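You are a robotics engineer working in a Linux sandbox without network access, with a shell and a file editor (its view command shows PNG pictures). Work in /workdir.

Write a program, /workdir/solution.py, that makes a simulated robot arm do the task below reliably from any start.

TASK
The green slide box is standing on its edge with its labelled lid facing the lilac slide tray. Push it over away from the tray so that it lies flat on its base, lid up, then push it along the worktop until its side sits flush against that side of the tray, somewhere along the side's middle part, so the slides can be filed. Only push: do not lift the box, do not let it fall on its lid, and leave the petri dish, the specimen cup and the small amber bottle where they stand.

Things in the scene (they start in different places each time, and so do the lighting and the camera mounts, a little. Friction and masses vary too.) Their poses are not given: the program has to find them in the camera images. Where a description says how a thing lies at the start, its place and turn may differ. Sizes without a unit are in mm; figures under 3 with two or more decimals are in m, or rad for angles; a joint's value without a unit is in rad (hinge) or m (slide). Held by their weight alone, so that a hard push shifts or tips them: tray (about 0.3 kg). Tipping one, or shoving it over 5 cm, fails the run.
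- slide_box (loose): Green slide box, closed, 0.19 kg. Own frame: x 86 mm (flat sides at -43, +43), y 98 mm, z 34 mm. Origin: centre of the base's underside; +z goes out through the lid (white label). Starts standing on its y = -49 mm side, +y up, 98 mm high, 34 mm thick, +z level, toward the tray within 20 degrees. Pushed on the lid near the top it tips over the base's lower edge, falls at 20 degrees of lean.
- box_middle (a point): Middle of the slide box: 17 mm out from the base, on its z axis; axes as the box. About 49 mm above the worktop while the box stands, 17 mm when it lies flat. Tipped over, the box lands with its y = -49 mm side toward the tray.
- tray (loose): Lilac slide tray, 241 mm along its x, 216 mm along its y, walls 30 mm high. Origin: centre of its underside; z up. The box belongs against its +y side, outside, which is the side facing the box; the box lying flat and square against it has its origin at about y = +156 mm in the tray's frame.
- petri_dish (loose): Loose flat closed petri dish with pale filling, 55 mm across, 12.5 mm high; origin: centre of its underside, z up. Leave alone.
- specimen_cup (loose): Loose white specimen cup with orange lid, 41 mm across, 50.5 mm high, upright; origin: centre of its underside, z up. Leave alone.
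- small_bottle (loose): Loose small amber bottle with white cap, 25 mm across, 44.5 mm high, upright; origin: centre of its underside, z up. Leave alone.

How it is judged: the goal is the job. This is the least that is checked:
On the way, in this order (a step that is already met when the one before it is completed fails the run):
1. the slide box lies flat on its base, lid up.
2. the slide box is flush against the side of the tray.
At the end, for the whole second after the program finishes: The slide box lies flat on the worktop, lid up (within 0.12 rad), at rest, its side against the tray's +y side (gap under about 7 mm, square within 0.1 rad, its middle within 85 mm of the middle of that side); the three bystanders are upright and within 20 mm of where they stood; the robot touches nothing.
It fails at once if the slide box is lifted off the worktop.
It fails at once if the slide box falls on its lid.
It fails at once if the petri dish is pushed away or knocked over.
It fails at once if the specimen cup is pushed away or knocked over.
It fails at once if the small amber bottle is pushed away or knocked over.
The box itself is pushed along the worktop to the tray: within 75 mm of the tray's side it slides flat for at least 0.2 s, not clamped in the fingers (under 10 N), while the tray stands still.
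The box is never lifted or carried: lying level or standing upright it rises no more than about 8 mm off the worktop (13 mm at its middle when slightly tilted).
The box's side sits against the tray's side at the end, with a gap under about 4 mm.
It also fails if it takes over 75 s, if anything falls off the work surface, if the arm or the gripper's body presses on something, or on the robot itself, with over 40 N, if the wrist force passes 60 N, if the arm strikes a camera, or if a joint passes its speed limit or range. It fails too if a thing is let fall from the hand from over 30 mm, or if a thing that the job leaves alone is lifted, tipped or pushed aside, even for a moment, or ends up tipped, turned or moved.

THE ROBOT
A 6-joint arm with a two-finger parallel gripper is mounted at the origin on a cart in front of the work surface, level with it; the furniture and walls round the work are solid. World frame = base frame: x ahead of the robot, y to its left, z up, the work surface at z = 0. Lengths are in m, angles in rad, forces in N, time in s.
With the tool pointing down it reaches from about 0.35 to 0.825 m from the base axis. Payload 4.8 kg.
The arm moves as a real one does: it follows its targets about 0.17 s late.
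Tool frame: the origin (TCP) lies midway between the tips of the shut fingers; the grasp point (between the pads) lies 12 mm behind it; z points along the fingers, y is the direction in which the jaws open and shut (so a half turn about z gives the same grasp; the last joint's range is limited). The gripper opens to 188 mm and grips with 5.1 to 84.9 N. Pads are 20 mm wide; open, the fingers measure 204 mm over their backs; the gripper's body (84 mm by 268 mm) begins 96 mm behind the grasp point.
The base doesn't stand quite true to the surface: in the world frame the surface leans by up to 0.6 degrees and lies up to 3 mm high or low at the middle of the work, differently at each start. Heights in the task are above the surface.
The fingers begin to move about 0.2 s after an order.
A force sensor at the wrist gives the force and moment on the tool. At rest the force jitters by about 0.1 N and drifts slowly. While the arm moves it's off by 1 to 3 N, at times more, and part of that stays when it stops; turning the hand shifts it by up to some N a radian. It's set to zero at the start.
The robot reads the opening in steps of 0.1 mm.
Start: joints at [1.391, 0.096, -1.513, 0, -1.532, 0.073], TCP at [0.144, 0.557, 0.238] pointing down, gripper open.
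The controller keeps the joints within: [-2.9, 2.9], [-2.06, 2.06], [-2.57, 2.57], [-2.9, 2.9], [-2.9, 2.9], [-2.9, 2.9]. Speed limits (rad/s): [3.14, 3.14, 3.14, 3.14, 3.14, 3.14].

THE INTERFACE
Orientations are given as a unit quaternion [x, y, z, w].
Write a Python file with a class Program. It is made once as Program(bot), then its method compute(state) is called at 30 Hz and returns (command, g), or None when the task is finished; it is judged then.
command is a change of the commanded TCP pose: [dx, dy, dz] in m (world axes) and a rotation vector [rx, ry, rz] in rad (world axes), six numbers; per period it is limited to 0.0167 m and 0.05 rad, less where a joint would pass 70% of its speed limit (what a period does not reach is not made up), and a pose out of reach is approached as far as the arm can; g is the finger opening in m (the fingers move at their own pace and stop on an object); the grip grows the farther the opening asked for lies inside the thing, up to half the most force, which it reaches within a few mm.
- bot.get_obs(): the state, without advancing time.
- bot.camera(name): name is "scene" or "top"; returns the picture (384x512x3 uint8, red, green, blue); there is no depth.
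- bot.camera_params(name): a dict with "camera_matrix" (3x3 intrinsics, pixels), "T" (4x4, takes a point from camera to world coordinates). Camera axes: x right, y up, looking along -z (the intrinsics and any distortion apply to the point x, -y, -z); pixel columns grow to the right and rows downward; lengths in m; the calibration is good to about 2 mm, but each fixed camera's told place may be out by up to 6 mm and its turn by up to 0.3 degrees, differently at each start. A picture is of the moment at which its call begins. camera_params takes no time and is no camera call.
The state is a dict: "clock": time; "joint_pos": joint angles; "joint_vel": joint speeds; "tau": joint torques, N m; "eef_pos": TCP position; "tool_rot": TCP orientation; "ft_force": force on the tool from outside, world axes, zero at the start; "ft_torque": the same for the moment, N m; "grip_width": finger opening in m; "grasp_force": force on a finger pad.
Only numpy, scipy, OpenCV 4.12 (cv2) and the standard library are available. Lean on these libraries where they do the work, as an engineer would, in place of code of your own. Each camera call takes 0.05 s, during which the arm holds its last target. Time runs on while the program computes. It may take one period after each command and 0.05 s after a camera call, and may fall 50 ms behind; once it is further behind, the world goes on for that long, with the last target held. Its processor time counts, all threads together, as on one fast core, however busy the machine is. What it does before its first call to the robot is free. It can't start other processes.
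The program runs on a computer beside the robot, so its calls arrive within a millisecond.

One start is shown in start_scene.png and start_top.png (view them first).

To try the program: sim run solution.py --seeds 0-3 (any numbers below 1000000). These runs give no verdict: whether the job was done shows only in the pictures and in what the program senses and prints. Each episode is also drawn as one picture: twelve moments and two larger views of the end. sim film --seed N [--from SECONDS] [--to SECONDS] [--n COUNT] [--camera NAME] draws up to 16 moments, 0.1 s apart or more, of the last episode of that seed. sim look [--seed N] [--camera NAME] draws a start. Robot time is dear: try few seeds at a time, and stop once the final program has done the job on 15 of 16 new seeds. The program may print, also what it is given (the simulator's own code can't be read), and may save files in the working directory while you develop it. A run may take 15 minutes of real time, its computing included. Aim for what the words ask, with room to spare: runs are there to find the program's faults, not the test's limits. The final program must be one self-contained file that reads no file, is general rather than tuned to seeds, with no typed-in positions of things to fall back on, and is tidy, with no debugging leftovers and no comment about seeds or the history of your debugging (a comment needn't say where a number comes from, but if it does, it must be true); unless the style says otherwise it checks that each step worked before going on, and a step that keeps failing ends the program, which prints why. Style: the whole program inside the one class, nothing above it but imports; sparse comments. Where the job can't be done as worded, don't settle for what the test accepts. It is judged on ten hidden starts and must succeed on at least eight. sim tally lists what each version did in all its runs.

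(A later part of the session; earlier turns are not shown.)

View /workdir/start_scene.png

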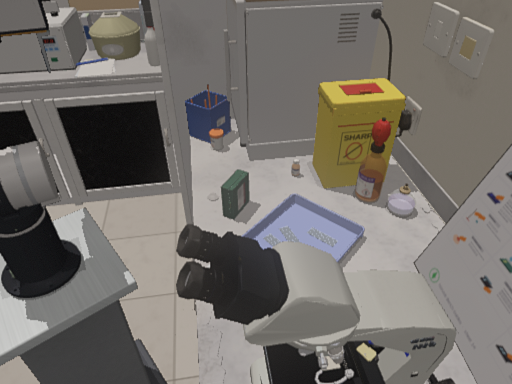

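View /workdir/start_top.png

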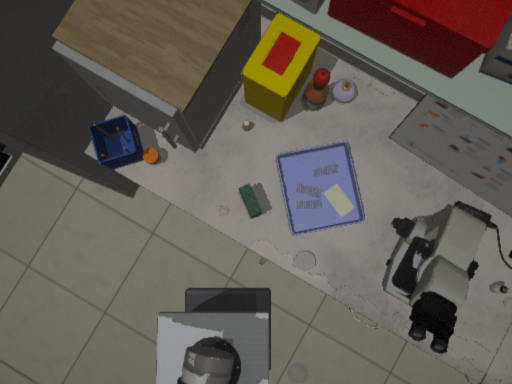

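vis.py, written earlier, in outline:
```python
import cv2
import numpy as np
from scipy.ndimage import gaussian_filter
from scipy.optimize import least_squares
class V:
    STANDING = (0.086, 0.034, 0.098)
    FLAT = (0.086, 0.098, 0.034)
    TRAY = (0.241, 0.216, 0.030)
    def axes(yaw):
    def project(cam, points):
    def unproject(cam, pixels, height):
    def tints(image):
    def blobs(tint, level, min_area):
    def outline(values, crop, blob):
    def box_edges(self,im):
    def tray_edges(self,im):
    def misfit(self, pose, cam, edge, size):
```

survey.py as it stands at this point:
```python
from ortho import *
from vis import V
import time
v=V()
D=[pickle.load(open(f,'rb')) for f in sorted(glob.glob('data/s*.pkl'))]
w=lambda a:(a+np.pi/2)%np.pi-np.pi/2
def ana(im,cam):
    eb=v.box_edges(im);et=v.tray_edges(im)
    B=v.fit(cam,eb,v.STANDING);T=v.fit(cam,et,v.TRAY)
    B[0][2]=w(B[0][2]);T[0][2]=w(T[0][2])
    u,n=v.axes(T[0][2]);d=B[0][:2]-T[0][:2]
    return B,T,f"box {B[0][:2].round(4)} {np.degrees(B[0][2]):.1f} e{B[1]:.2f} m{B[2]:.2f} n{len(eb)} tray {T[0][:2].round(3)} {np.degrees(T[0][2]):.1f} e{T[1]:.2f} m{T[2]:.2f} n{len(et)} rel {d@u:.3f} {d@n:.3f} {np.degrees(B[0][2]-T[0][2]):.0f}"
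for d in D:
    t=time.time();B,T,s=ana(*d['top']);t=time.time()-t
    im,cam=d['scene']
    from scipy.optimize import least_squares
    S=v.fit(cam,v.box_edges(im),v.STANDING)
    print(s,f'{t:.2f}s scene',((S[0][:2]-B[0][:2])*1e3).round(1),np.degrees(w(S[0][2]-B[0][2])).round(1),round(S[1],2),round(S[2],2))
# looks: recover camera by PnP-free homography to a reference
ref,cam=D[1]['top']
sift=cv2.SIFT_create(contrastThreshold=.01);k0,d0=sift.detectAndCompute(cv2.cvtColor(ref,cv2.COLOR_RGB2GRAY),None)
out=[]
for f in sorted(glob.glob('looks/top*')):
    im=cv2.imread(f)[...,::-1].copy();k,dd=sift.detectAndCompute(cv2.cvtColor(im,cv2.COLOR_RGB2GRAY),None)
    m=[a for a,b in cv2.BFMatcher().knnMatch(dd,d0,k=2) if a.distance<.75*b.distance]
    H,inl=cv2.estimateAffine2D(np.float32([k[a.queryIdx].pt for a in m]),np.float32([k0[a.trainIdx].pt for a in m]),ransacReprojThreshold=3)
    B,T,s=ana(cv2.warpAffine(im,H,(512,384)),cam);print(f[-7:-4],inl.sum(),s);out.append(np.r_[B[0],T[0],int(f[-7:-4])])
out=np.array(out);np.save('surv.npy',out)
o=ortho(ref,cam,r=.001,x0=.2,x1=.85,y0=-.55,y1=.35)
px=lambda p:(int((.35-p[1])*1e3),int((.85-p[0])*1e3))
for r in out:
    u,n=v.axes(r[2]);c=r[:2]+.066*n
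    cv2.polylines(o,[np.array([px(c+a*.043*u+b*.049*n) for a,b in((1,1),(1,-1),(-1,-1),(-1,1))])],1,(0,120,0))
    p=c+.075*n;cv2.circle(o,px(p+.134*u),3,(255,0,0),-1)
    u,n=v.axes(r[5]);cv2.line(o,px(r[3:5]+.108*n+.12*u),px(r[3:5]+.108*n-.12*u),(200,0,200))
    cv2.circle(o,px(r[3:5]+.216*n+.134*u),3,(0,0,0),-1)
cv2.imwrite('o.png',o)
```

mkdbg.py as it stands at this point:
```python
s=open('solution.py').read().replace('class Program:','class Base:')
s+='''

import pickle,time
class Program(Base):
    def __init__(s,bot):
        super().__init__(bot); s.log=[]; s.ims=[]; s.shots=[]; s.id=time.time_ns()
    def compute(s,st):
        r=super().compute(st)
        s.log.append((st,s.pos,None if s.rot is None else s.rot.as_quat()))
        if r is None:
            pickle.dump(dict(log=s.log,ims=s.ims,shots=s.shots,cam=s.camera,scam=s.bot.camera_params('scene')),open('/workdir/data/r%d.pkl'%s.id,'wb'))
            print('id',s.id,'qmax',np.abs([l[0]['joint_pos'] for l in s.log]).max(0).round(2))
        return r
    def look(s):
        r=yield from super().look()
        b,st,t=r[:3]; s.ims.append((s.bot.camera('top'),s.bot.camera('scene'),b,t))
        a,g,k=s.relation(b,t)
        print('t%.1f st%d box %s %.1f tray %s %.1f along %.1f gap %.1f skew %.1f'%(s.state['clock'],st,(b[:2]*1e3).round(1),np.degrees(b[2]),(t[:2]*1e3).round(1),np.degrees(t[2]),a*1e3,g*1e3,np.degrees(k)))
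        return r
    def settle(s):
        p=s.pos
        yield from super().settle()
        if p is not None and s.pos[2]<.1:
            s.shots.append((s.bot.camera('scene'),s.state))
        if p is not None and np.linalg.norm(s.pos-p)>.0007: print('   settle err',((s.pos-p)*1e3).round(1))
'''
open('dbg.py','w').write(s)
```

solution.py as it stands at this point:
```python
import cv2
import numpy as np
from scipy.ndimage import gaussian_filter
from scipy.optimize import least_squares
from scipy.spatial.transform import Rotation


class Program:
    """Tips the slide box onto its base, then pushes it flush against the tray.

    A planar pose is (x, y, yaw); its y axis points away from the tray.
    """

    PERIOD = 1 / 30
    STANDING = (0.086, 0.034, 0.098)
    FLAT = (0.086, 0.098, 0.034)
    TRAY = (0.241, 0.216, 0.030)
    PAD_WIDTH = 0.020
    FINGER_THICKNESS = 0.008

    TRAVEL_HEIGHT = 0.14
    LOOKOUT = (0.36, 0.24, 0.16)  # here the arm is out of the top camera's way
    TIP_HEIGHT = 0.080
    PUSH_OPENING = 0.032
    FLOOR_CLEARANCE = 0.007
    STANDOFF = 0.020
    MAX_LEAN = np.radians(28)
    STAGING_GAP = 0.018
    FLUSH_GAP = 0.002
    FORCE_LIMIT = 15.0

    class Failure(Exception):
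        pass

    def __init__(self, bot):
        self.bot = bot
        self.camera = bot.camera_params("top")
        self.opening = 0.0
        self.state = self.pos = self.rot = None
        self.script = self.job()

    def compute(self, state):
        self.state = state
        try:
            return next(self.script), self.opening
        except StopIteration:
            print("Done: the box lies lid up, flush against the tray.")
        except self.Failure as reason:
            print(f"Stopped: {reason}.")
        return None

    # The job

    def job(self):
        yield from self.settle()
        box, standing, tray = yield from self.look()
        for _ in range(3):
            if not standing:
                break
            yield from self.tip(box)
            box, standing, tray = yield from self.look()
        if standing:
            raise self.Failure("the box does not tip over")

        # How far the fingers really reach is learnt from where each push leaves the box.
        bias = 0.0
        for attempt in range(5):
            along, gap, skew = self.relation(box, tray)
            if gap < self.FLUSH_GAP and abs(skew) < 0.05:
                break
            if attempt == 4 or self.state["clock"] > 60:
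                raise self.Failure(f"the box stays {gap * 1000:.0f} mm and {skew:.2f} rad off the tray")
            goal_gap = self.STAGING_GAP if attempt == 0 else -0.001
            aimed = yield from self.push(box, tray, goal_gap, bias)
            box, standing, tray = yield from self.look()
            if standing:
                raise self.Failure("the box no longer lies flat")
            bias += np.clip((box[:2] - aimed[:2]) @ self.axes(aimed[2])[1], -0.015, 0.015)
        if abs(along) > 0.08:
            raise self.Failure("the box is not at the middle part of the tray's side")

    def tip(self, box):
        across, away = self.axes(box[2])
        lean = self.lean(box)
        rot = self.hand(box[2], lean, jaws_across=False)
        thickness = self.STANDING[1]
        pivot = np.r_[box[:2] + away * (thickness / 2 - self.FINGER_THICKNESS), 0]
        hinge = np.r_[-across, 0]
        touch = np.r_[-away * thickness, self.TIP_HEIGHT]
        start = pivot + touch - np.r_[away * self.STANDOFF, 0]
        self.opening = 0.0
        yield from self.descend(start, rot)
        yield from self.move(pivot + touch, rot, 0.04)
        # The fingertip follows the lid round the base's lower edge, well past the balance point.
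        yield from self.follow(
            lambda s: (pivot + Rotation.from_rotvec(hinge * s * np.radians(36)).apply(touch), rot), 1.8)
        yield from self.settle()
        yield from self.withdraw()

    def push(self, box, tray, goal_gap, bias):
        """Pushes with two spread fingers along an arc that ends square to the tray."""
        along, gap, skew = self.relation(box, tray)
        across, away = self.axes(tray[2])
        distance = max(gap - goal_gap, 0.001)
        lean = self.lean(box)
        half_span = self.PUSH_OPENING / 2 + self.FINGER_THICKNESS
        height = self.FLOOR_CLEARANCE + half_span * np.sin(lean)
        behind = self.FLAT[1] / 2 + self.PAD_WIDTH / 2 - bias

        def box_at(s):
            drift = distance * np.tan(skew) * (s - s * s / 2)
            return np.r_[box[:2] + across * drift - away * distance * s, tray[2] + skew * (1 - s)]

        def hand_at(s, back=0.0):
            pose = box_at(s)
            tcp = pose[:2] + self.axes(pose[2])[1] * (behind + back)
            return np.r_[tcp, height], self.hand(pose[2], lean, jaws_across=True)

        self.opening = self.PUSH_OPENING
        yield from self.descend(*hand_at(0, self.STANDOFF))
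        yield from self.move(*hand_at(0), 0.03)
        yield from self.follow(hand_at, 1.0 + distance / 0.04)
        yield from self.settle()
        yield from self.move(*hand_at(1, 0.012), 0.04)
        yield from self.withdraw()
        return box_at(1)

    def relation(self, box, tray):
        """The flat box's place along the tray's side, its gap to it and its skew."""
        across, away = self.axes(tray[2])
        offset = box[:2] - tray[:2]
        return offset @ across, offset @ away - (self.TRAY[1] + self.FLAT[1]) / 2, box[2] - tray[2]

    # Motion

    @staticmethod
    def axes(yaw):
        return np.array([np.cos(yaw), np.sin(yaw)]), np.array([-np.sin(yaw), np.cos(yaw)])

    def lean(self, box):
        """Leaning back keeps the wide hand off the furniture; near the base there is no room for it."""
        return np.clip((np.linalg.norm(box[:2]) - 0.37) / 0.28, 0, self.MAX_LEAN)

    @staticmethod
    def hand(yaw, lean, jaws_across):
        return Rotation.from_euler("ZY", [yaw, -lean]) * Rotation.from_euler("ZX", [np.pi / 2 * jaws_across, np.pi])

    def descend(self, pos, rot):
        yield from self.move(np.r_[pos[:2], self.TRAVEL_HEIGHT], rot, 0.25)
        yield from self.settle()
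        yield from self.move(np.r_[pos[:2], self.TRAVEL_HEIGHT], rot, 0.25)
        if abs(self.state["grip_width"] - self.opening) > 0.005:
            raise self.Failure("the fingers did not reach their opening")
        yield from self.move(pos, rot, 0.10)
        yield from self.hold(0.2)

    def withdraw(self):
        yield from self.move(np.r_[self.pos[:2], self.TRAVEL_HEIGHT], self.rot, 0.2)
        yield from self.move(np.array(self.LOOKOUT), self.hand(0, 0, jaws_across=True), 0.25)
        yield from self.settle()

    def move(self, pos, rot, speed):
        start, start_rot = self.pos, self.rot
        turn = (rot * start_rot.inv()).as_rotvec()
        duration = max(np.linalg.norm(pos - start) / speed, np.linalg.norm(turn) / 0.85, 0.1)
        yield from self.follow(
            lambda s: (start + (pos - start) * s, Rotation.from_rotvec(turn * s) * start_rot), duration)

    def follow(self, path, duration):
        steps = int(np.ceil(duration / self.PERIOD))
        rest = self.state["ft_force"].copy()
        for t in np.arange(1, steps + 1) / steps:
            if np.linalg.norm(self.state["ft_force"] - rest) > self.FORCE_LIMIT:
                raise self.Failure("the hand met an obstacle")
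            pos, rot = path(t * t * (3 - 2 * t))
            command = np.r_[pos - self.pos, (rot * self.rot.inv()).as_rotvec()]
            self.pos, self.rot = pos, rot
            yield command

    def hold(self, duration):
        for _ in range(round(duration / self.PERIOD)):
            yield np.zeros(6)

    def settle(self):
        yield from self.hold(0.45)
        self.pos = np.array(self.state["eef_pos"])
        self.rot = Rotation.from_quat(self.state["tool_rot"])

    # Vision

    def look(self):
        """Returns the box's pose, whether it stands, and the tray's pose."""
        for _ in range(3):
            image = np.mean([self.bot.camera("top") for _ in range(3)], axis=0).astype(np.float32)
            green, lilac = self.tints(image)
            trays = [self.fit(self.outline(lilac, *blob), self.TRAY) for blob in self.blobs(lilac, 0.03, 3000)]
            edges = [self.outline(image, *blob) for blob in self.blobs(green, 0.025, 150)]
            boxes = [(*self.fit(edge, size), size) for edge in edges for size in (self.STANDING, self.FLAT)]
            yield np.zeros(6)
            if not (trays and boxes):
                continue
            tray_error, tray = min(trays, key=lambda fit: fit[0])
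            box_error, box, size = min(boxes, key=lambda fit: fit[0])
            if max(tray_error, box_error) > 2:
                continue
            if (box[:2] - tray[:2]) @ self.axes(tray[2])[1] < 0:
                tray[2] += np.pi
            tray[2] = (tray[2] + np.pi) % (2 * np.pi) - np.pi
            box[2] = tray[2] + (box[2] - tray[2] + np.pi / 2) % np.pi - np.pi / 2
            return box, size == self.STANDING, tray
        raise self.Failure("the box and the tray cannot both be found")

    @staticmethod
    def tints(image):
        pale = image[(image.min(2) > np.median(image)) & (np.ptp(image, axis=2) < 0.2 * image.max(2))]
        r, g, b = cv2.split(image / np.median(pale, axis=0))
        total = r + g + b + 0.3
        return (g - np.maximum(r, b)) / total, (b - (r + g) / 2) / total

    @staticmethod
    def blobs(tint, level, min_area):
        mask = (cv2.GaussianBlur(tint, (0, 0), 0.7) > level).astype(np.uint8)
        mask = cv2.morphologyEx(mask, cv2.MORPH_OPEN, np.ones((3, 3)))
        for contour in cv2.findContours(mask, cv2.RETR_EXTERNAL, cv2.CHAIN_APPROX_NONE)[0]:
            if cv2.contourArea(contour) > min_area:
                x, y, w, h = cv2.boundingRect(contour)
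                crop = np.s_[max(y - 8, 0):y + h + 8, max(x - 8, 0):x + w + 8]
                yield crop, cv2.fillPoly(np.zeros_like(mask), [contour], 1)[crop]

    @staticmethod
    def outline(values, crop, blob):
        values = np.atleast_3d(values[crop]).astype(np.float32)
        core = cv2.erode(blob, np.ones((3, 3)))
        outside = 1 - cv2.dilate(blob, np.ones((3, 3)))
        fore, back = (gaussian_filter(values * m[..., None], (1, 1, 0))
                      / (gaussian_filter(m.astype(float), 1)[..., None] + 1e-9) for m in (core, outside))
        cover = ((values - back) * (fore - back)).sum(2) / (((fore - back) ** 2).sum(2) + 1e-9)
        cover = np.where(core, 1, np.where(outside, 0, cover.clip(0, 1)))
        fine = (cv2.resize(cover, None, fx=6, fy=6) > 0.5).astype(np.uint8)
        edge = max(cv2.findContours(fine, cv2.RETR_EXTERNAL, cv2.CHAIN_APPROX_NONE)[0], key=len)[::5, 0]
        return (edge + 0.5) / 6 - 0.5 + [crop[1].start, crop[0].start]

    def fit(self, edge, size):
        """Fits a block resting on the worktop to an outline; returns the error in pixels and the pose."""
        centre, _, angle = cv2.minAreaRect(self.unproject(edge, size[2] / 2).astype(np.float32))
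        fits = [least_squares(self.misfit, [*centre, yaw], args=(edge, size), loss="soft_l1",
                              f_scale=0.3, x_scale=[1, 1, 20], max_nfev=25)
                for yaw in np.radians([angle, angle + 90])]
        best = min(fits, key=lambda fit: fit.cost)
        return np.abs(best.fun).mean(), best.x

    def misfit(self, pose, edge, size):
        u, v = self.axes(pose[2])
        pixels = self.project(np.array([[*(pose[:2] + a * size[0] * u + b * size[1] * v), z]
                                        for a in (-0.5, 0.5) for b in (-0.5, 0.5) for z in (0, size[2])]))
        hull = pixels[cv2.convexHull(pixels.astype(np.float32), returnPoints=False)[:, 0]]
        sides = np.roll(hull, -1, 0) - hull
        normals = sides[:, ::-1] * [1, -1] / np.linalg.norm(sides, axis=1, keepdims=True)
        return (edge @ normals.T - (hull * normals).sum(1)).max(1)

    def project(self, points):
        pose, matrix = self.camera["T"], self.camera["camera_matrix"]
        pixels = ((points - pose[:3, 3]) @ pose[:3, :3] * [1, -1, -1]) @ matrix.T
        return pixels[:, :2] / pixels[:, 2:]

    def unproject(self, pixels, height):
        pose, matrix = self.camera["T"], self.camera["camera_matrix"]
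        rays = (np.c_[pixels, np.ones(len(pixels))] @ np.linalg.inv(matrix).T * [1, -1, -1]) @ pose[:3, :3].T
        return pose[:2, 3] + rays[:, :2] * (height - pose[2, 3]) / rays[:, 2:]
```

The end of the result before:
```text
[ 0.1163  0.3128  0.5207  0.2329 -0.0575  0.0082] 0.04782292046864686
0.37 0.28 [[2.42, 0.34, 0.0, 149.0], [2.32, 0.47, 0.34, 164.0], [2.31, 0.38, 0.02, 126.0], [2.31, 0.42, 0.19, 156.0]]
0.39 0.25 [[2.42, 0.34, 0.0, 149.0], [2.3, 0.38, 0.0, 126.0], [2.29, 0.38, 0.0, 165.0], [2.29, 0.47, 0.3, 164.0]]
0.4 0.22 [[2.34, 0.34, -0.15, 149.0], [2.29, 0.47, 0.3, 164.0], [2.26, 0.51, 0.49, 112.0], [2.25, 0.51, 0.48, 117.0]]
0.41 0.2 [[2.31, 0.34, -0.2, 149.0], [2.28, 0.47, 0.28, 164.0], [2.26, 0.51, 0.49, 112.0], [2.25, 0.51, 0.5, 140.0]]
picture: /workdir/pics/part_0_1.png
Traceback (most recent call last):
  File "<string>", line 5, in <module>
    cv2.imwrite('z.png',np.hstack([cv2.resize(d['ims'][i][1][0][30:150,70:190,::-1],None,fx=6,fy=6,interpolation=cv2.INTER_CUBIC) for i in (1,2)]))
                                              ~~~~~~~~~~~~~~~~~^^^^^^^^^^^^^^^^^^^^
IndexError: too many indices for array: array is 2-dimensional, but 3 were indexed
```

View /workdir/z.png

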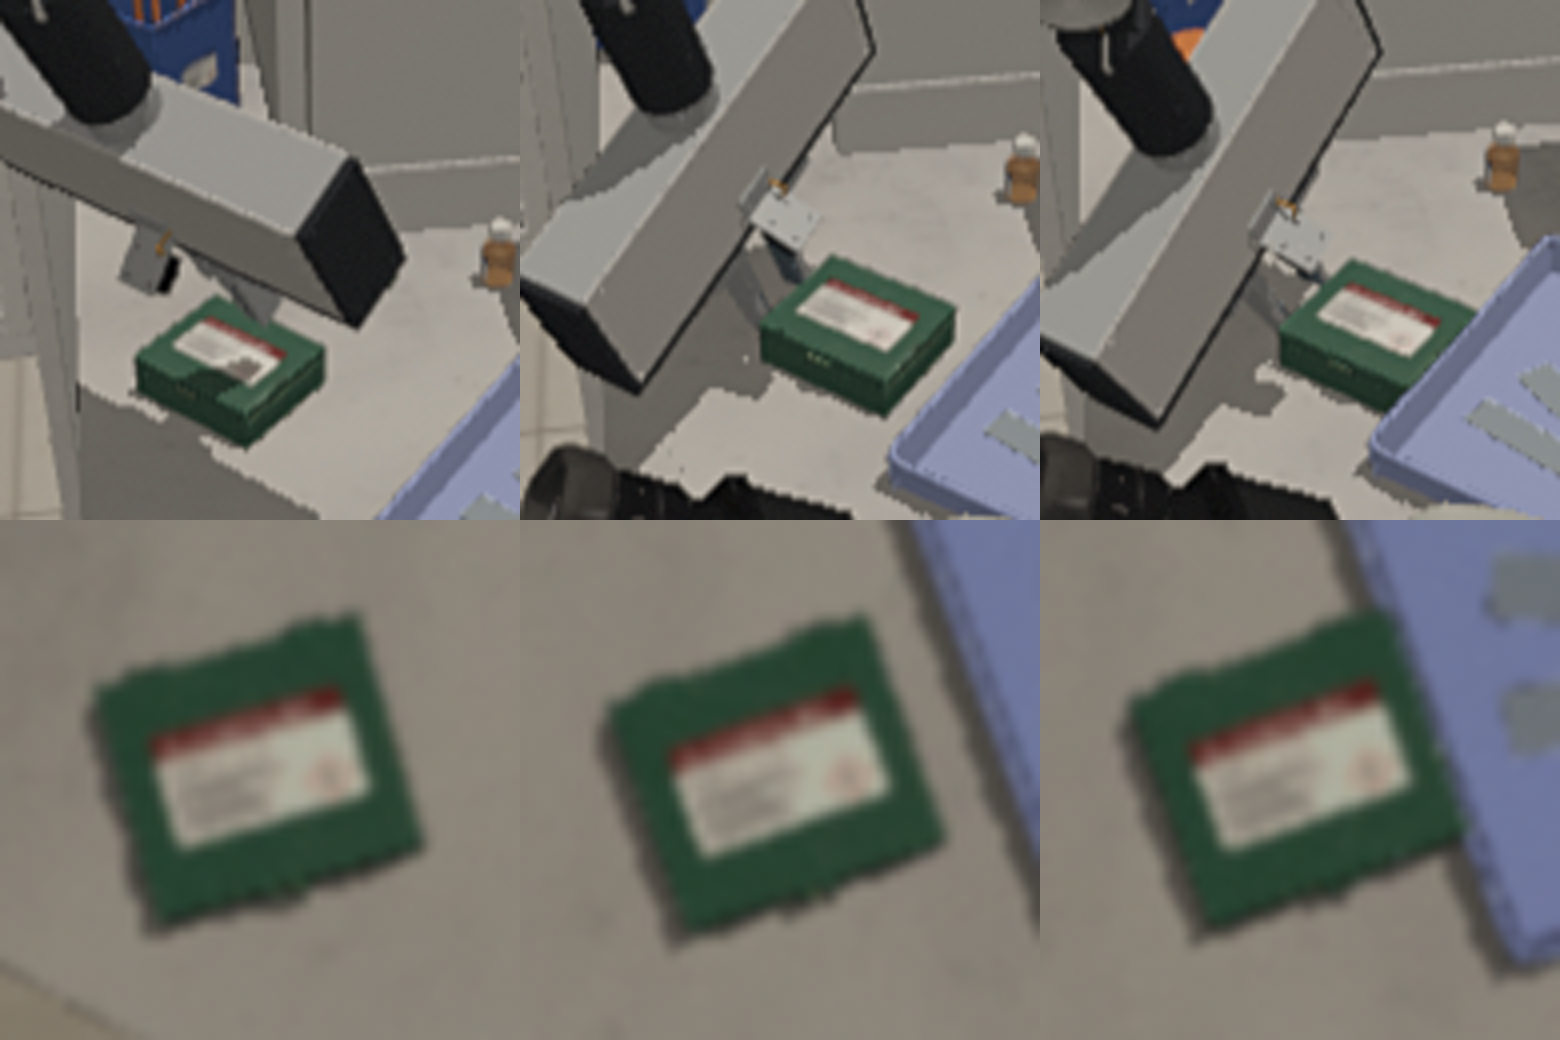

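```bash
cd /workdir; cat > fk.py <<'E'
import pickle,glob,numpy as np
from scipy.optimize import least_squares
from scipy.spatial.transform import Rotation as R
d=pickle.load(open(sorted(glob.glob('data/r*'))[0],'rb'))
Q=np.array([l[0]['joint_pos'] for l in d['log']]);P=np.array([l[0]['eef_pos'] for l in d['log']]);RR=R.from_quat([l[0]['tool_rot'] for l in d['log']])
import itertools
def frames(Q,sg):
    r=R.identity(len(Q));o=[]
    for a,s,q in zip('zyyzyz',sg,Q.T):
        r=r*R.from_euler(a,(s*q)[:,None]);o.append(r)
    return o
e,sg=min(((lambda x:(x*x[0].inv()).magnitude().max())(frames(Q,(1,1,-1)+s)[-1].inv()*RR),(1,1,-1)+s) for s in itertools.product((1,-1),repeat=3))
F=frames(Q,sg);off=(F[-1].inv()*RR).mean();print(e,sg)
def A(Q):
    M=[f.as_matrix() for f in frames(Q,sg)]
    return np.stack([M[0][:,:,2],M[0][:,:,1],M[0][:,:,0],M[1][:,:,2],M[1][:,:,0],M[2][:,:,2],M[2][:,:,0],M[3][:,:,1],M[4][:,:,2]],-1)
p=np.linalg.lstsq(A(Q).reshape(-1,9),P.ravel(),rcond=None)[0];print(p.round(4),np.abs(A(Q)@p-P).max())
def ik(pos,rot,q0):
    return least_squares(lambda q:np.r_[A(q[None])[0]@p-pos,.3*(frames(q[None],sg)[-1][0]*off*rot.inv()).as_rotvec()],q0,xtol=1e-4).x
hand=lambda yaw,lean:R.from_euler("ZY",[yaw,-lean])*R.from_euler("ZX",[-np.pi/2,np.pi])
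if __name__=='__main__':
  S=np.load('surv.npy')
  for r0,k,lo in((.37,.28,0),(.39,.22,-.15),(.40,.2,-.2)):
    out=[]
    for s in S:
        n=np.array([-np.sin(s[2]),np.cos(s[2])]);c=s[:2]+.068*n;t=c+.08*n
        lean=np.clip((np.linalg.norm(t)-r0)/k,lo,.5)
        q=ik(np.r_[t,.015],hand(s[2],lean),[0,-.4,-2.4,0,-1,1.5])
        out.append([*q,np.linalg.norm(t),lean,s[6]])
    out=np.array(out);print(r0,k,out[:,5].min(),out[:,5].max());print(out[np.argsort(out[:,2])[:5]].round(2))
E
python3 fk.py
python3 -c "
import pickle,glob,cv2
d=pickle.load(open(sorted(glob.glob('data/r*'))[0],'rb'))
import numpy as np
cv2.imwrite('z.png',np.hstack([cv2.resize(d['ims'][i][1][30:150,70:190,::-1],None,fx=6,fy=6,interpolation=cv2.INTER_CUBIC) for i in (1,2)]))"
```

View /workdir/z.png

```text
9.335379834716163e-16 (1, 1, -1, 1, -1, 1)
[ 0.2439  0.0108  0.      0.3863 -0.      0.5367 -0.     -0.0526  0.3692] 9.992007221626409e-16
0.37 0.28 0.5322930039346351 2.3201119138991766
[[ 8.00e-02 -3.60e-01 -2.47e+00 -2.20e-01 -5.60e-01  1.98e+00  5.10e-01
   4.90e-01  1.12e+02]
 [ 5.00e-02 -3.50e-01 -2.46e+00 -2.10e-01 -5.50e-01  1.95e+00  5.10e-01
   5.00e-01  1.75e+02]
 [ 1.80e-01 -3.30e-01 -2.46e+00 -2.70e-01 -5.50e-01  2.07e+00  5.10e-01
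   5.00e-01  1.40e+02]
 [-3.00e-02 -3.30e-01 -2.45e+00 -1.70e-01 -5.40e-01  1.88e+00  5.20e-01
   5.00e-01  1.30e+02]
 [ 1.90e-01 -3.60e-01 -2.45e+00 -7.00e-02 -5.90e-01  1.71e+00  5.00e-01
   4.70e-01  1.38e+02]]
0.39 0.22 0.5668933909578089 2.323346137698084
[[ 1.90e-01 -3.90e-01 -2.48e+00 -9.00e-02 -5.60e-01  1.73e+00  5.00e-01
   5.00e-01  1.38e+02]
 [ 2.20e-01 -3.90e-01 -2.48e+00 -1.40e-01 -5.90e-01  1.83e+00  4.90e-01
   4.70e-01  1.71e+02]
 [ 9.00e-02 -3.60e-01 -2.47e+00 -2.30e-01 -5.60e-01  1.99e+00  5.10e-01
   5.00e-01  1.12e+02]
 [ 5.00e-02 -3.50e-01 -2.46e+00 -2.10e-01 -5.50e-01  1.95e+00  5.10e-01
   5.00e-01  1.75e+02]
 [ 1.80e-01 -3.30e-01 -2.46e+00 -2.70e-01 -5.50e-01  2.07e+00  5.10e-01
   5.00e-01  1.40e+02]]
0.4 0.2 0.6043049575777939 2.303172489044582
[[ 1.90e-01 -3.90e-01 -2.48e+00 -9.00e-02 -5.60e-01  1.73e+00  5.00e-01
   5.00e-01  1.38e+02]
 [ 9.00e-02 -3.60e-01 -2.47e+00 -2.30e-01 -5.60e-01  1.99e+00  5.10e-01
   5.00e-01  1.12e+02]
 [ 2.20e-01 -3.90e-01 -2.47e+00 -1.40e-01 -6.00e-01  1.83e+00  4.90e-01
   4.70e-01  1.71e+02]
 [ 5.00e-02 -3.50e-01 -2.46e+00 -2.10e-01 -5.50e-01  1.95e+00  5.10e-01
   5.00e-01  1.75e+02]
 [ 1.80e-01 -3.30e-01 -2.46e+00 -2.70e-01 -5.50e-01  2.07e+00  5.10e-01
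   5.00e-01  1.40e+02]]
```

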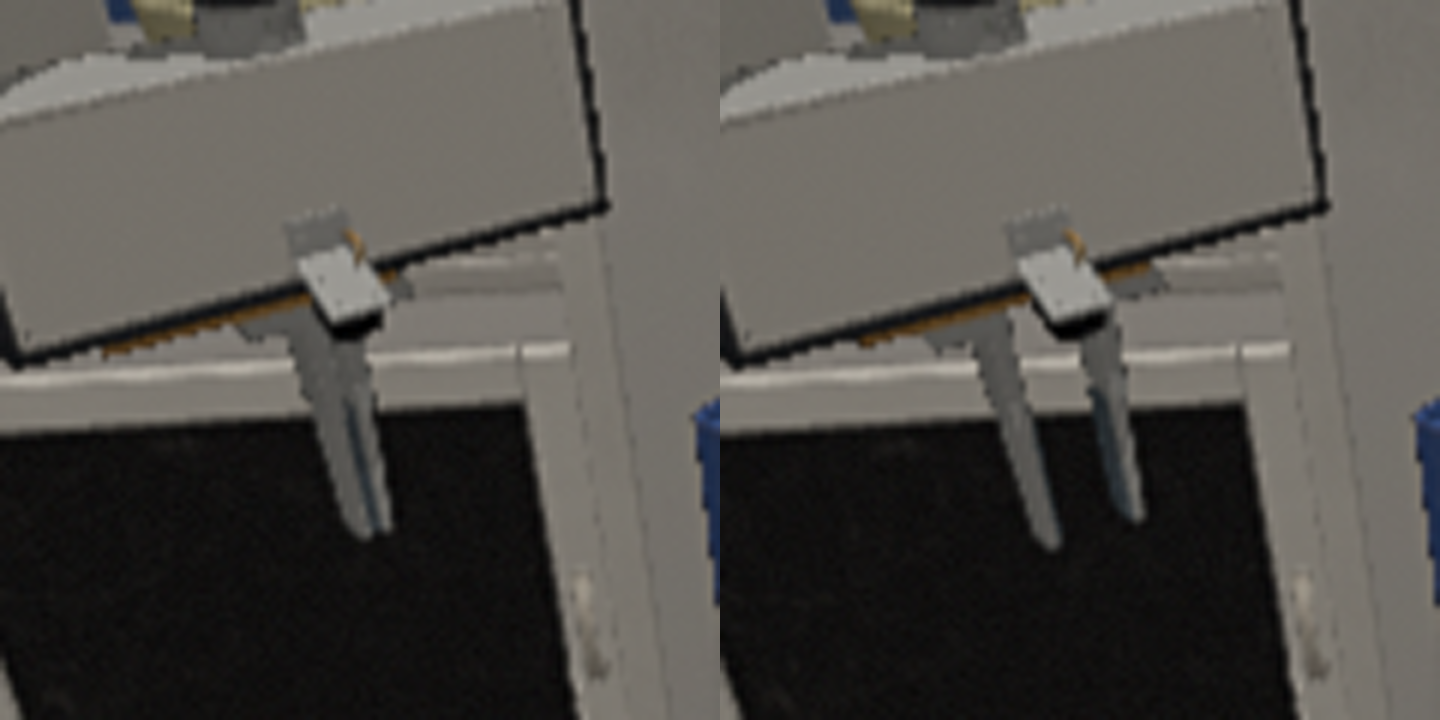

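```bash
cd /workdir; cat > bad.py <<'E'
import cv2,numpy as np
from vis import V
v=V();o=[]
for s in (100,122,134,158,174,173,177,125):
    im=cv2.imread(f'looks/top_{s}.png')[...,::-1].copy()
    g,l=v.tints(im);e=v.box_edges(im);e=min(e,key=lambda e:np.linalg.norm(e.mean(0)-[275,200]));c=e.mean(0).astype(int)
    sl=np.s_[c[1]-24:c[1]+24,c[0]-24:c[0]+24]
    a=cv2.resize(im[sl][...,::-1],None,fx=8,fy=8,interpolation=0)
    for p in e: cv2.circle(a,tuple(((p-c+24.5)*8).astype(int).tolist()),1,(0,0,255))
    b=cv2.resize(np.clip(g[sl]*2000+50,0,255).astype(np.uint8),None,fx=8,fy=8,interpolation=0)
    o.append(np.vstack([a,cv2.cvtColor(b,cv2.COLOR_GRAY2BGR)]));print(s,np.percentile(g[sl],[10,50,90,98]).round(3))
cv2.imwrite('z.png',np.vstack([np.hstack(o[:4]),np.hstack(o[4:])]))
E
python3 bad.py
```

View /workdir/z.png

```text
100 [-0.006 -0.003  0.037  0.045]
122 [-0.011 -0.007  0.028  0.038]
134 [-0.008 -0.004  0.029  0.04 ]
158 [-0.002  0.     0.039  0.047]
174 [-0.006 -0.002  0.041  0.052]
173 [-0.006 -0.003  0.023  0.046]
177 [-0.006 -0.002  0.054  0.072]
125 [-0.003 -0.001  0.043  0.052]
```

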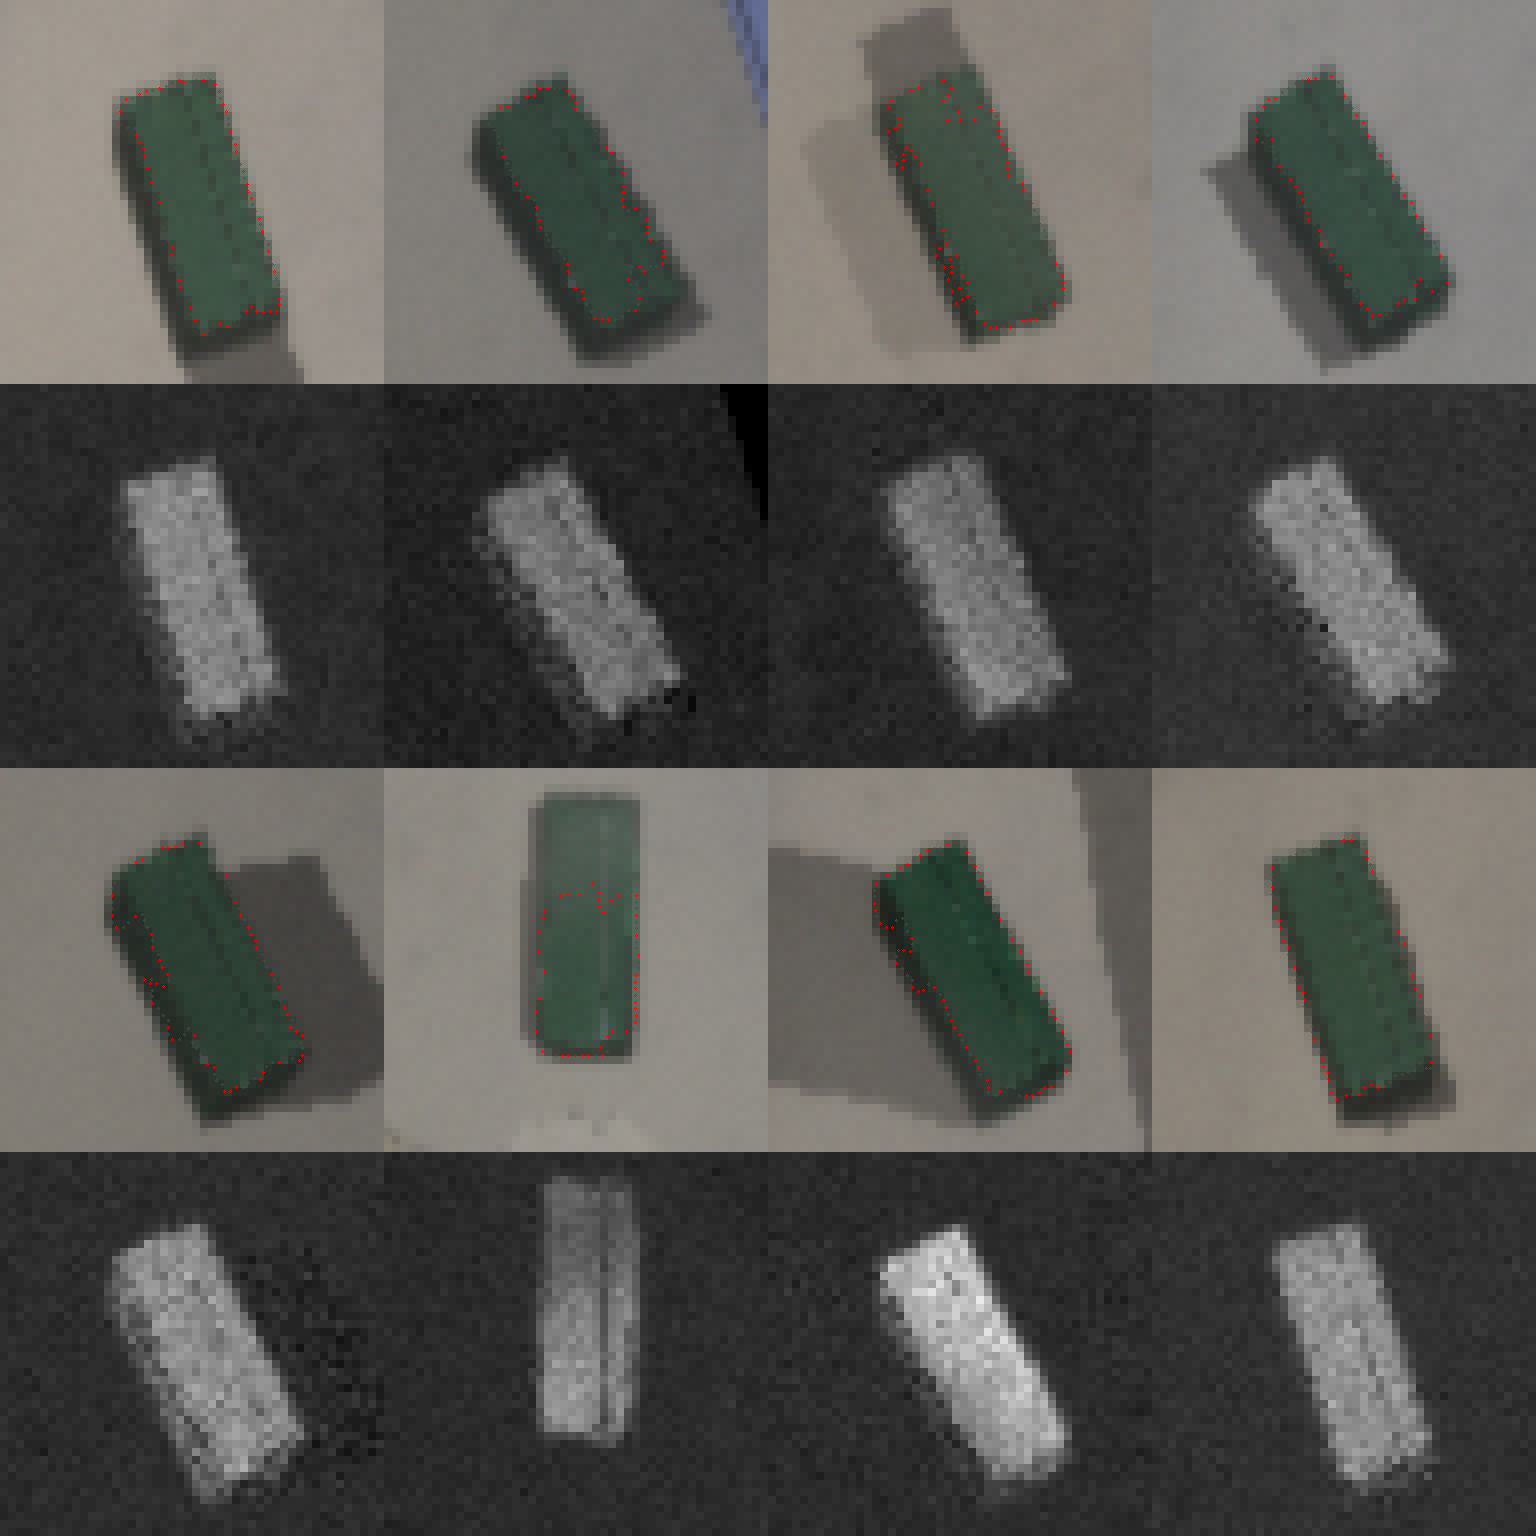

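```bash
cd /workdir; cat > solution.py <<'E'
import cv2
import numpy as np
from scipy.ndimage import gaussian_filter
from scipy.optimize import least_squares
from scipy.spatial.transform import Rotation


class Program:
    """Tips the slide box onto its base, then pushes it flush against the tray.

    A planar pose is (x, y, yaw), with its y axis pointing away from the tray.
    """

    PERIOD = 1 / 30
    STANDING = (0.086, 0.034, 0.098)
    FLAT = (0.086, 0.098, 0.034)
    TRAY = (0.241, 0.216, 0.030)
    PAD_WIDTH = 0.020
    FINGER_THICKNESS = 0.008

    LOOKOUT = (0.36, 0.24, 0.16)  # here the arm is out of the top camera's way
    TRAVEL_HEIGHT = 0.14
    TIP_HEIGHT = 0.080
    TIP_ANGLE = np.radians(38)
    PUSH_OPENING = 0.032
    FLOOR_CLEARANCE = 0.007
    STANDOFF = 0.020
    MAX_LEAN = 0.5
    STAGING_GAP = 0.020
    FLUSH_GAP = 0.0012
    FORCE_LIMIT = 15.0

    class Failure(Exception):
        pass

    def __init__(self, bot):
        self.bot = bot
        self.camera = bot.camera_params("top")
        self.opening = 0.0
        self.state = self.pos = self.rot = None
        self.script = self.job()

    def compute(self, state):
        self.state = state
        try:
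            return next(self.script), self.opening
        except StopIteration:
            print("Done: the box lies lid up, flush against the tray.")
        except self.Failure as reason:
            print(f"Stopped: {reason}.")
        return None

    # The job

    def job(self):
        yield from self.settle()
        box, standing, tray = yield from self.look()
        for _ in range(3):
            if standing:
                yield from self.tip(box)
                box, standing, tray = yield from self.look()
        if standing:
            raise self.Failure("the box does not tip over")

        # The first push stops short; where it leaves the box shows how far off the camera is.
        bias = 0.0
        for goal_gap in (self.STAGING_GAP, -0.001, -0.0015, -0.002):
            if self.state["clock"] > 62:
                break
            aimed = yield from self.push(box, tray, goal_gap, bias)
            box, standing, tray = yield from self.look()
            if standing:
                raise self.Failure("the box no longer lies flat")
            along, gap, skew = self.relation(box, tray)
            if abs(along) > 0.08:
                raise self.Failure("the box has strayed from the middle part of the tray's side")
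            if gap < self.FLUSH_GAP and abs(skew) < 0.04:
                return
            bias += np.clip((box[:2] - aimed[:2]) @ self.axes(aimed[2])[1], -0.02, 0.02)
        raise self.Failure("the box does not come flush against the tray")

    def tip(self, box):
        """Pushes the lid with shut fingers, following it round the base's lower edge."""
        across, away = self.axes(box[2])
        thickness = self.STANDING[1]
        pivot = np.r_[box[:2] + away * (thickness / 2 - self.FINGER_THICKNESS), 0]
        touch = np.r_[-away * thickness, self.TIP_HEIGHT]
        turn = np.r_[-across, 0] * self.TIP_ANGLE
        rot = self.hand(box[2], self.lean(box[:2]), jaws_across=False)

        self.opening = 0.0
        yield from self.descend(pivot + touch - np.r_[away * self.STANDOFF, 0], rot)
        yield from self.move(pivot + touch, rot, 0.03)
        yield from self.follow(lambda s: (pivot + Rotation.from_rotvec(turn * s).apply(touch), rot), 2.0)
        yield from self.hold(0.6)
        yield from self.withdraw()

    def push(self, box, tray, goal_gap, bias):
        """Pushes with two spread fingers along an arc that ends square to the tray.

        Returns the pose at which the box should have arrived.
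        """
        _, gap, skew = self.relation(box, tray)
        across, away = self.axes(tray[2])
        distance = max(gap - goal_gap, 0.001)
        behind = (self.FLAT[1] + self.PAD_WIDTH) / 2 - bias

        def box_at(s):
            drift = distance * np.tan(skew) * (s - s * s / 2)
            return np.r_[box[:2] + across * drift - away * distance * s, tray[2] + skew * (1 - s)]

        def tcp_at(s, back=0.0):
            pose = box_at(s)
            return pose[:2] + self.axes(pose[2])[1] * (behind + back)

        lean = min(self.lean(tcp_at(0, self.STANDOFF)), self.lean(tcp_at(1)))
        height = self.FLOOR_CLEARANCE + (self.PUSH_OPENING / 2 + self.FINGER_THICKNESS) * np.sin(lean)

        def hand_at(s, back=0.0):
            return np.r_[tcp_at(s, back), height], self.hand(box_at(s)[2], lean, jaws_across=True)

        self.opening = self.PUSH_OPENING
        yield from self.descend(*hand_at(0, self.STANDOFF))
        yield from self.move(*hand_at(0), 0.02)
        yield from self.follow(hand_at, 1.2 + distance / 0.035)
        yield from self.hold(0.5)
        yield from self.move(*hand_at(1, 0.010), 0.025)
        yield from self.withdraw()
        return box_at(1)

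    def relation(self, box, tray):
        """The flat box's place along the tray's side, its gap to it and its skew."""
        across, away = self.axes(tray[2])
        offset = box[:2] - tray[:2]
        return offset @ across, offset @ away - (self.TRAY[1] + self.FLAT[1]) / 2, box[2] - tray[2]

    # Motion

    @staticmethod
    def axes(yaw):
        return np.array([np.cos(yaw), np.sin(yaw)]), np.array([-np.sin(yaw), np.cos(yaw)])

    def lean(self, place):
        """Leaning back keeps the wide hand off the furniture, as far as the elbow's range allows."""
        return np.clip((np.linalg.norm(place) - 0.37) / 0.28, 0, self.MAX_LEAN)

    @staticmethod
    def hand(yaw, lean, jaws_across):
        pointing_down = Rotation.from_euler("ZX", [-np.pi / 2 if jaws_across else 0, np.pi])
        return Rotation.from_euler("ZY", [yaw, -lean]) * pointing_down

    def descend(self, pos, rot):
        yield from self.move(np.r_[pos[:2], self.TRAVEL_HEIGHT], rot, 0.22)
        yield from self.arrive()
        if abs(self.state["grip_width"] - self.opening) > 0.005:
            raise self.Failure("the fingers did not reach their opening")
        yield from self.move(pos, rot, 0.09)
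        yield from self.arrive()

    def arrive(self):
        for _ in range(5):
            yield from self.hold(0.3)
            if np.linalg.norm(self.state["eef_pos"] - self.pos) < 0.004:
                return
        raise self.Failure("the arm did not reach its target")

    def withdraw(self):
        yield from self.move(np.r_[self.pos[:2], self.TRAVEL_HEIGHT], self.rot, 0.15)
        yield from self.move(np.array(self.LOOKOUT), self.hand(0, 0, jaws_across=True), 0.22)
        yield from self.hold(0.5)

    def move(self, pos, rot, speed):
        start, start_rot = self.pos, self.rot
        turn = (rot * start_rot.inv()).as_rotvec()
        duration = max(np.linalg.norm(pos - start) / speed, np.linalg.norm(turn) / 0.75, 0.1)
        yield from self.follow(
            lambda s: (start + (pos - start) * s, Rotation.from_rotvec(turn * s) * start_rot), duration)

    def follow(self, path, duration):
        """Runs smoothly along path(0..1); on meeting an obstacle, backs off and gives up."""
        t = np.linspace(0, 1, int(duration / self.PERIOD) + 2)
        marks = t * t * (3 - 2 * t)
        rest = np.array(self.state["ft_force"])
        for i in range(1, len(marks)):
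            if np.linalg.norm(self.state["ft_force"] - rest) > self.FORCE_LIMIT:
                for s in marks[:i][::-1][:20]:
                    yield self.step(*path(s))
                raise self.Failure("the hand met an obstacle")
            yield self.step(*path(marks[i]))

    def step(self, pos, rot):
        command = np.r_[pos - self.pos, (rot * self.rot.inv()).as_rotvec()]
        self.pos, self.rot = pos, rot
        return command

    def hold(self, duration):
        for _ in range(round(duration / self.PERIOD)):
            yield np.zeros(6)

    def settle(self):
        yield from self.hold(0.2)
        self.pos = np.array(self.state["eef_pos"])
        self.rot = Rotation.from_quat(self.state["tool_rot"])

    # Vision

    def look(self):
        """Returns the box's pose, whether it stands, and the tray's pose."""
        for _ in range(3):
            image = np.mean([self.bot.camera("top") for _ in range(4)], axis=0, dtype=np.float32)
            found = self.locate(image)
            yield from self.hold(0.1)
            if found:
                box, standing, _ = found
                if not standing and not self.shows_label(image, box):
                    raise self.Failure("the box lies flat but its label is not up")
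                return found
        raise self.Failure("the box and the tray cannot both be found")

    def locate(self, image):
        green, lilac = self.tints(image)
        trays = [self.fit(self.outline(lilac[crop], blob, crop), self.TRAY)
                 for crop, blob in self.blobs(lilac, 0.03, 3000)]
        boxes = []
        for crop, seed in self.blobs(green, 0.02, 80):
            edge = self.outline(image[crop], self.grow(image[crop], green[crop], seed), crop)
            boxes += [(*self.fit(edge, size), size) for size in (self.STANDING, self.FLAT)]
        if not (trays and boxes):
            return None
        tray_error, tray = min(trays, key=lambda fit: fit[0])
        box_error, box, size = min(boxes, key=lambda fit: fit[0])
        if max(tray_error, box_error) > 2.0:
            return None
        if (box[:2] - tray[:2]) @ self.axes(tray[2])[1] < 0:
            tray[2] += np.pi
        tray[2] = (tray[2] + np.pi) % (2 * np.pi) - np.pi
        skew = (box[2] - tray[2] + np.pi / 2) % np.pi - np.pi / 2
        box[2] = tray[2] + skew
        return (box, size == self.STANDING, tray) if abs(skew) < 0.8 else None

    def shows_label(self, image, box):
        across, away = self.axes(box[2])

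        def red_along(offset):
            points = [[*(box[:2] + across * offset + away * b), self.FLAT[2]] for b in np.linspace(-0.02, 0.02, 9)]
            columns, rows = self.project(np.array(points)).round().astype(int).T
            return np.median(image[rows, columns, 0])

        return red_along(0) > 1.2 * min(red_along(-0.033), red_along(0.033))

    @staticmethod
    def tints(image):
        """How green and how lilac each pixel is, whatever the light's colour and strength."""
        pale = image[(image.min(2) > np.median(image)) & (np.ptp(image, axis=2) < 0.2 * image.max(2))]
        r, g, b = cv2.split(image / np.median(pale, axis=0))
        total = r + g + b + 0.3
        return (g - np.maximum(r, b)) / total, (b - (r + g) / 2) / total

    @staticmethod
    def regions(mask):
        mask = cv2.morphologyEx(mask.astype(np.uint8), cv2.MORPH_OPEN, np.ones((3, 3)))
        return cv2.findContours(mask, cv2.RETR_EXTERNAL, cv2.CHAIN_APPROX_NONE)[0]

    def blobs(self, tint, level, min_area):
        for contour in self.regions(gaussian_filter(tint, 0.7) > level):
            if cv2.contourArea(contour) > min_area:
                x, y, w, h = cv2.boundingRect(contour)
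                crop = np.s_[max(y - 20, 0):y + h + 20, max(x - 20, 0):x + w + 20]
                yield crop, cv2.fillPoly(np.zeros(tint.shape, np.uint8), [contour], 1)[crop]

    def grow(self, image, green, seed):
        """Extends the plainly green seed over the box's glaring and dark parts."""
        green = gaussian_filter(green, 0.6)
        green = green - np.percentile(green[seed == 0], 60)
        red = image[..., 0]
        dark = (red < 1.1 * np.percentile(red[seed > 0], 30)) & (green > -0.003)
        contour = max(self.regions((green > 0.012) | dark | (seed > 0)), key=cv2.contourArea)
        return cv2.fillPoly(np.zeros_like(seed), [contour], 1)

    @staticmethod
    def outline(values, blob, crop):
        """A blob's sub-pixel edge: where the colour is midway between inside and outside."""
        values = np.atleast_3d(values)
        core = cv2.erode(blob, np.ones((3, 3)))
        outside = 1 - cv2.dilate(blob, np.ones((3, 3)))
        fore, back = (gaussian_filter(values * m[..., None], (1, 1, 0))
                      / (gaussian_filter(m.astype(float), 1)[..., None] + 1e-9) for m in (core, outside))
        cover = ((values - back) * (fore - back)).sum(2) / (((fore - back) ** 2).sum(2) + 1e-9)
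        cover = np.where(core, 1, np.where(outside, 0, cover.clip(0, 1)))
        fine = (cv2.resize(cover, None, fx=6, fy=6) > 0.5).astype(np.uint8)
        edge = max(cv2.findContours(fine, cv2.RETR_EXTERNAL, cv2.CHAIN_APPROX_NONE)[0], key=len)[::5, 0]
        return (edge + 0.5) / 6 - 0.5 + [crop[1].start, crop[0].start]

    def fit(self, edge, size):
        """Fits a block on the worktop to an outline; returns the error in pixels and the pose."""
        centre, _, angle = cv2.minAreaRect(self.unproject(edge, size[2] / 2).astype(np.float32))
        fits = [least_squares(self.misfit, [*centre, yaw], args=(edge, size), loss="soft_l1",
                              f_scale=0.3, x_scale=[1, 1, 20], max_nfev=25)
                for yaw in np.radians([angle, angle + 90])]
        best = min(fits, key=lambda fit: fit.cost)
        return np.abs(best.fun).mean(), best.x

    def misfit(self, pose, edge, size):
        u, v = self.axes(pose[2])
        pixels = self.project(np.array([[*(pose[:2] + a * size[0] * u + b * size[1] * v), z]
                                        for a in (-0.5, 0.5) for b in (-0.5, 0.5) for z in (0, size[2])]))
        hull = pixels[cv2.convexHull(pixels.astype(np.float32), returnPoints=False)[:, 0]]
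        sides = np.roll(hull, -1, 0) - hull
        normals = sides[:, ::-1] * [1, -1] / np.linalg.norm(sides, axis=1, keepdims=True)
        return (edge @ normals.T - (hull * normals).sum(1)).max(1)

    def project(self, points):
        pose, matrix = self.camera["T"], self.camera["camera_matrix"]
        pixels = ((points - pose[:3, 3]) @ pose[:3, :3] * [1, -1, -1]) @ matrix.T
        return pixels[:, :2] / pixels[:, 2:]

    def unproject(self, pixels, height):
        pose, matrix = self.camera["T"], self.camera["camera_matrix"]
        rays = (np.c_[pixels, np.ones(len(pixels))] @ np.linalg.inv(matrix).T * [1, -1, -1]) @ pose[:3, :3].T
        return pose[:2, 3] + rays[:, :2] * (height - pose[2, 3]) / rays[:, 2:]
E
cat > off.py <<'E'
import pickle,glob,cv2,numpy as np,time
from solution import Program
cam=pickle.load(open(sorted(glob.glob('data/s*'))[1],'rb'))['top'][1]
class B:
    def camera_params(s,n): return cam
class P(Program):
    def fit(s,e,size):
        r=super().fit(e,size);s.r.append((size,r[0]));return r
p=P(B());rows=[]
for f in sorted(glob.glob('looks/top*')):
    im=cv2.imread(f)[...,::-1].astype(np.float32);p.r=[];t=time.time();r=p.locate(im);t=time.time()-t
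    m=lambda z:min(e for s,e in p.r if s==z)
    g,l=p.tints(im);c,b=max(p.blobs(l,.03,3000),key=lambda x:x[1].sum())
    rows.append([int(f[-7:-4]),m(p.STANDING),m(p.FLAT),m(p.TRAY),len(p.r),np.percentile(l[c][b>0],30),t]);assert r and r[1],f
rows=np.array(rows);np.set_printoptions(suppress=True)
for k,sg in((1,-1),(2,1),(3,-1),(4,-1),(5,1),(6,-1)): print(k,rows[np.argsort(sg*rows[:,k])[:5]][:,[0,k]].round(3).tolist())
E
python3 off.py
sed -i 's/    def settle(s):/    def hold(s,d):/; s/super().settle()/super().hold(d)/; s/if p is not None and s.pos\[2\]<.1:/if p is not None and s.pos[2]<.1 and d>.4:/; /settle err/d' mkdbg.py; python3 mkdbg.py
```

```text
1 [[142.0, 0.587], [177.0, 0.585], [129.0, 0.456], [122.0, 0.4], [121.0, 0.359]]
2 [[114.0, 2.792], [176.0, 2.826], [111.0, 2.848], [149.0, 2.881], [132.0, 2.886]]
3 [[121.0, 1.451], [113.0, 1.058], [101.0, 1.037], [162.0, 1.015], [131.0, 0.982]]
4 [[106.0, 5.0], [110.0, 5.0], [121.0, 5.0], [123.0, 5.0], [125.0, 5.0]]
5 [[150.0, 0.04], [160.0, 0.041], [155.0, 0.045], [114.0, 0.053], [130.0, 0.06]]
6 [[121.0, 0.133], [162.0, 0.126], [125.0, 0.125], [123.0, 0.125], [106.0, 0.124]]
```

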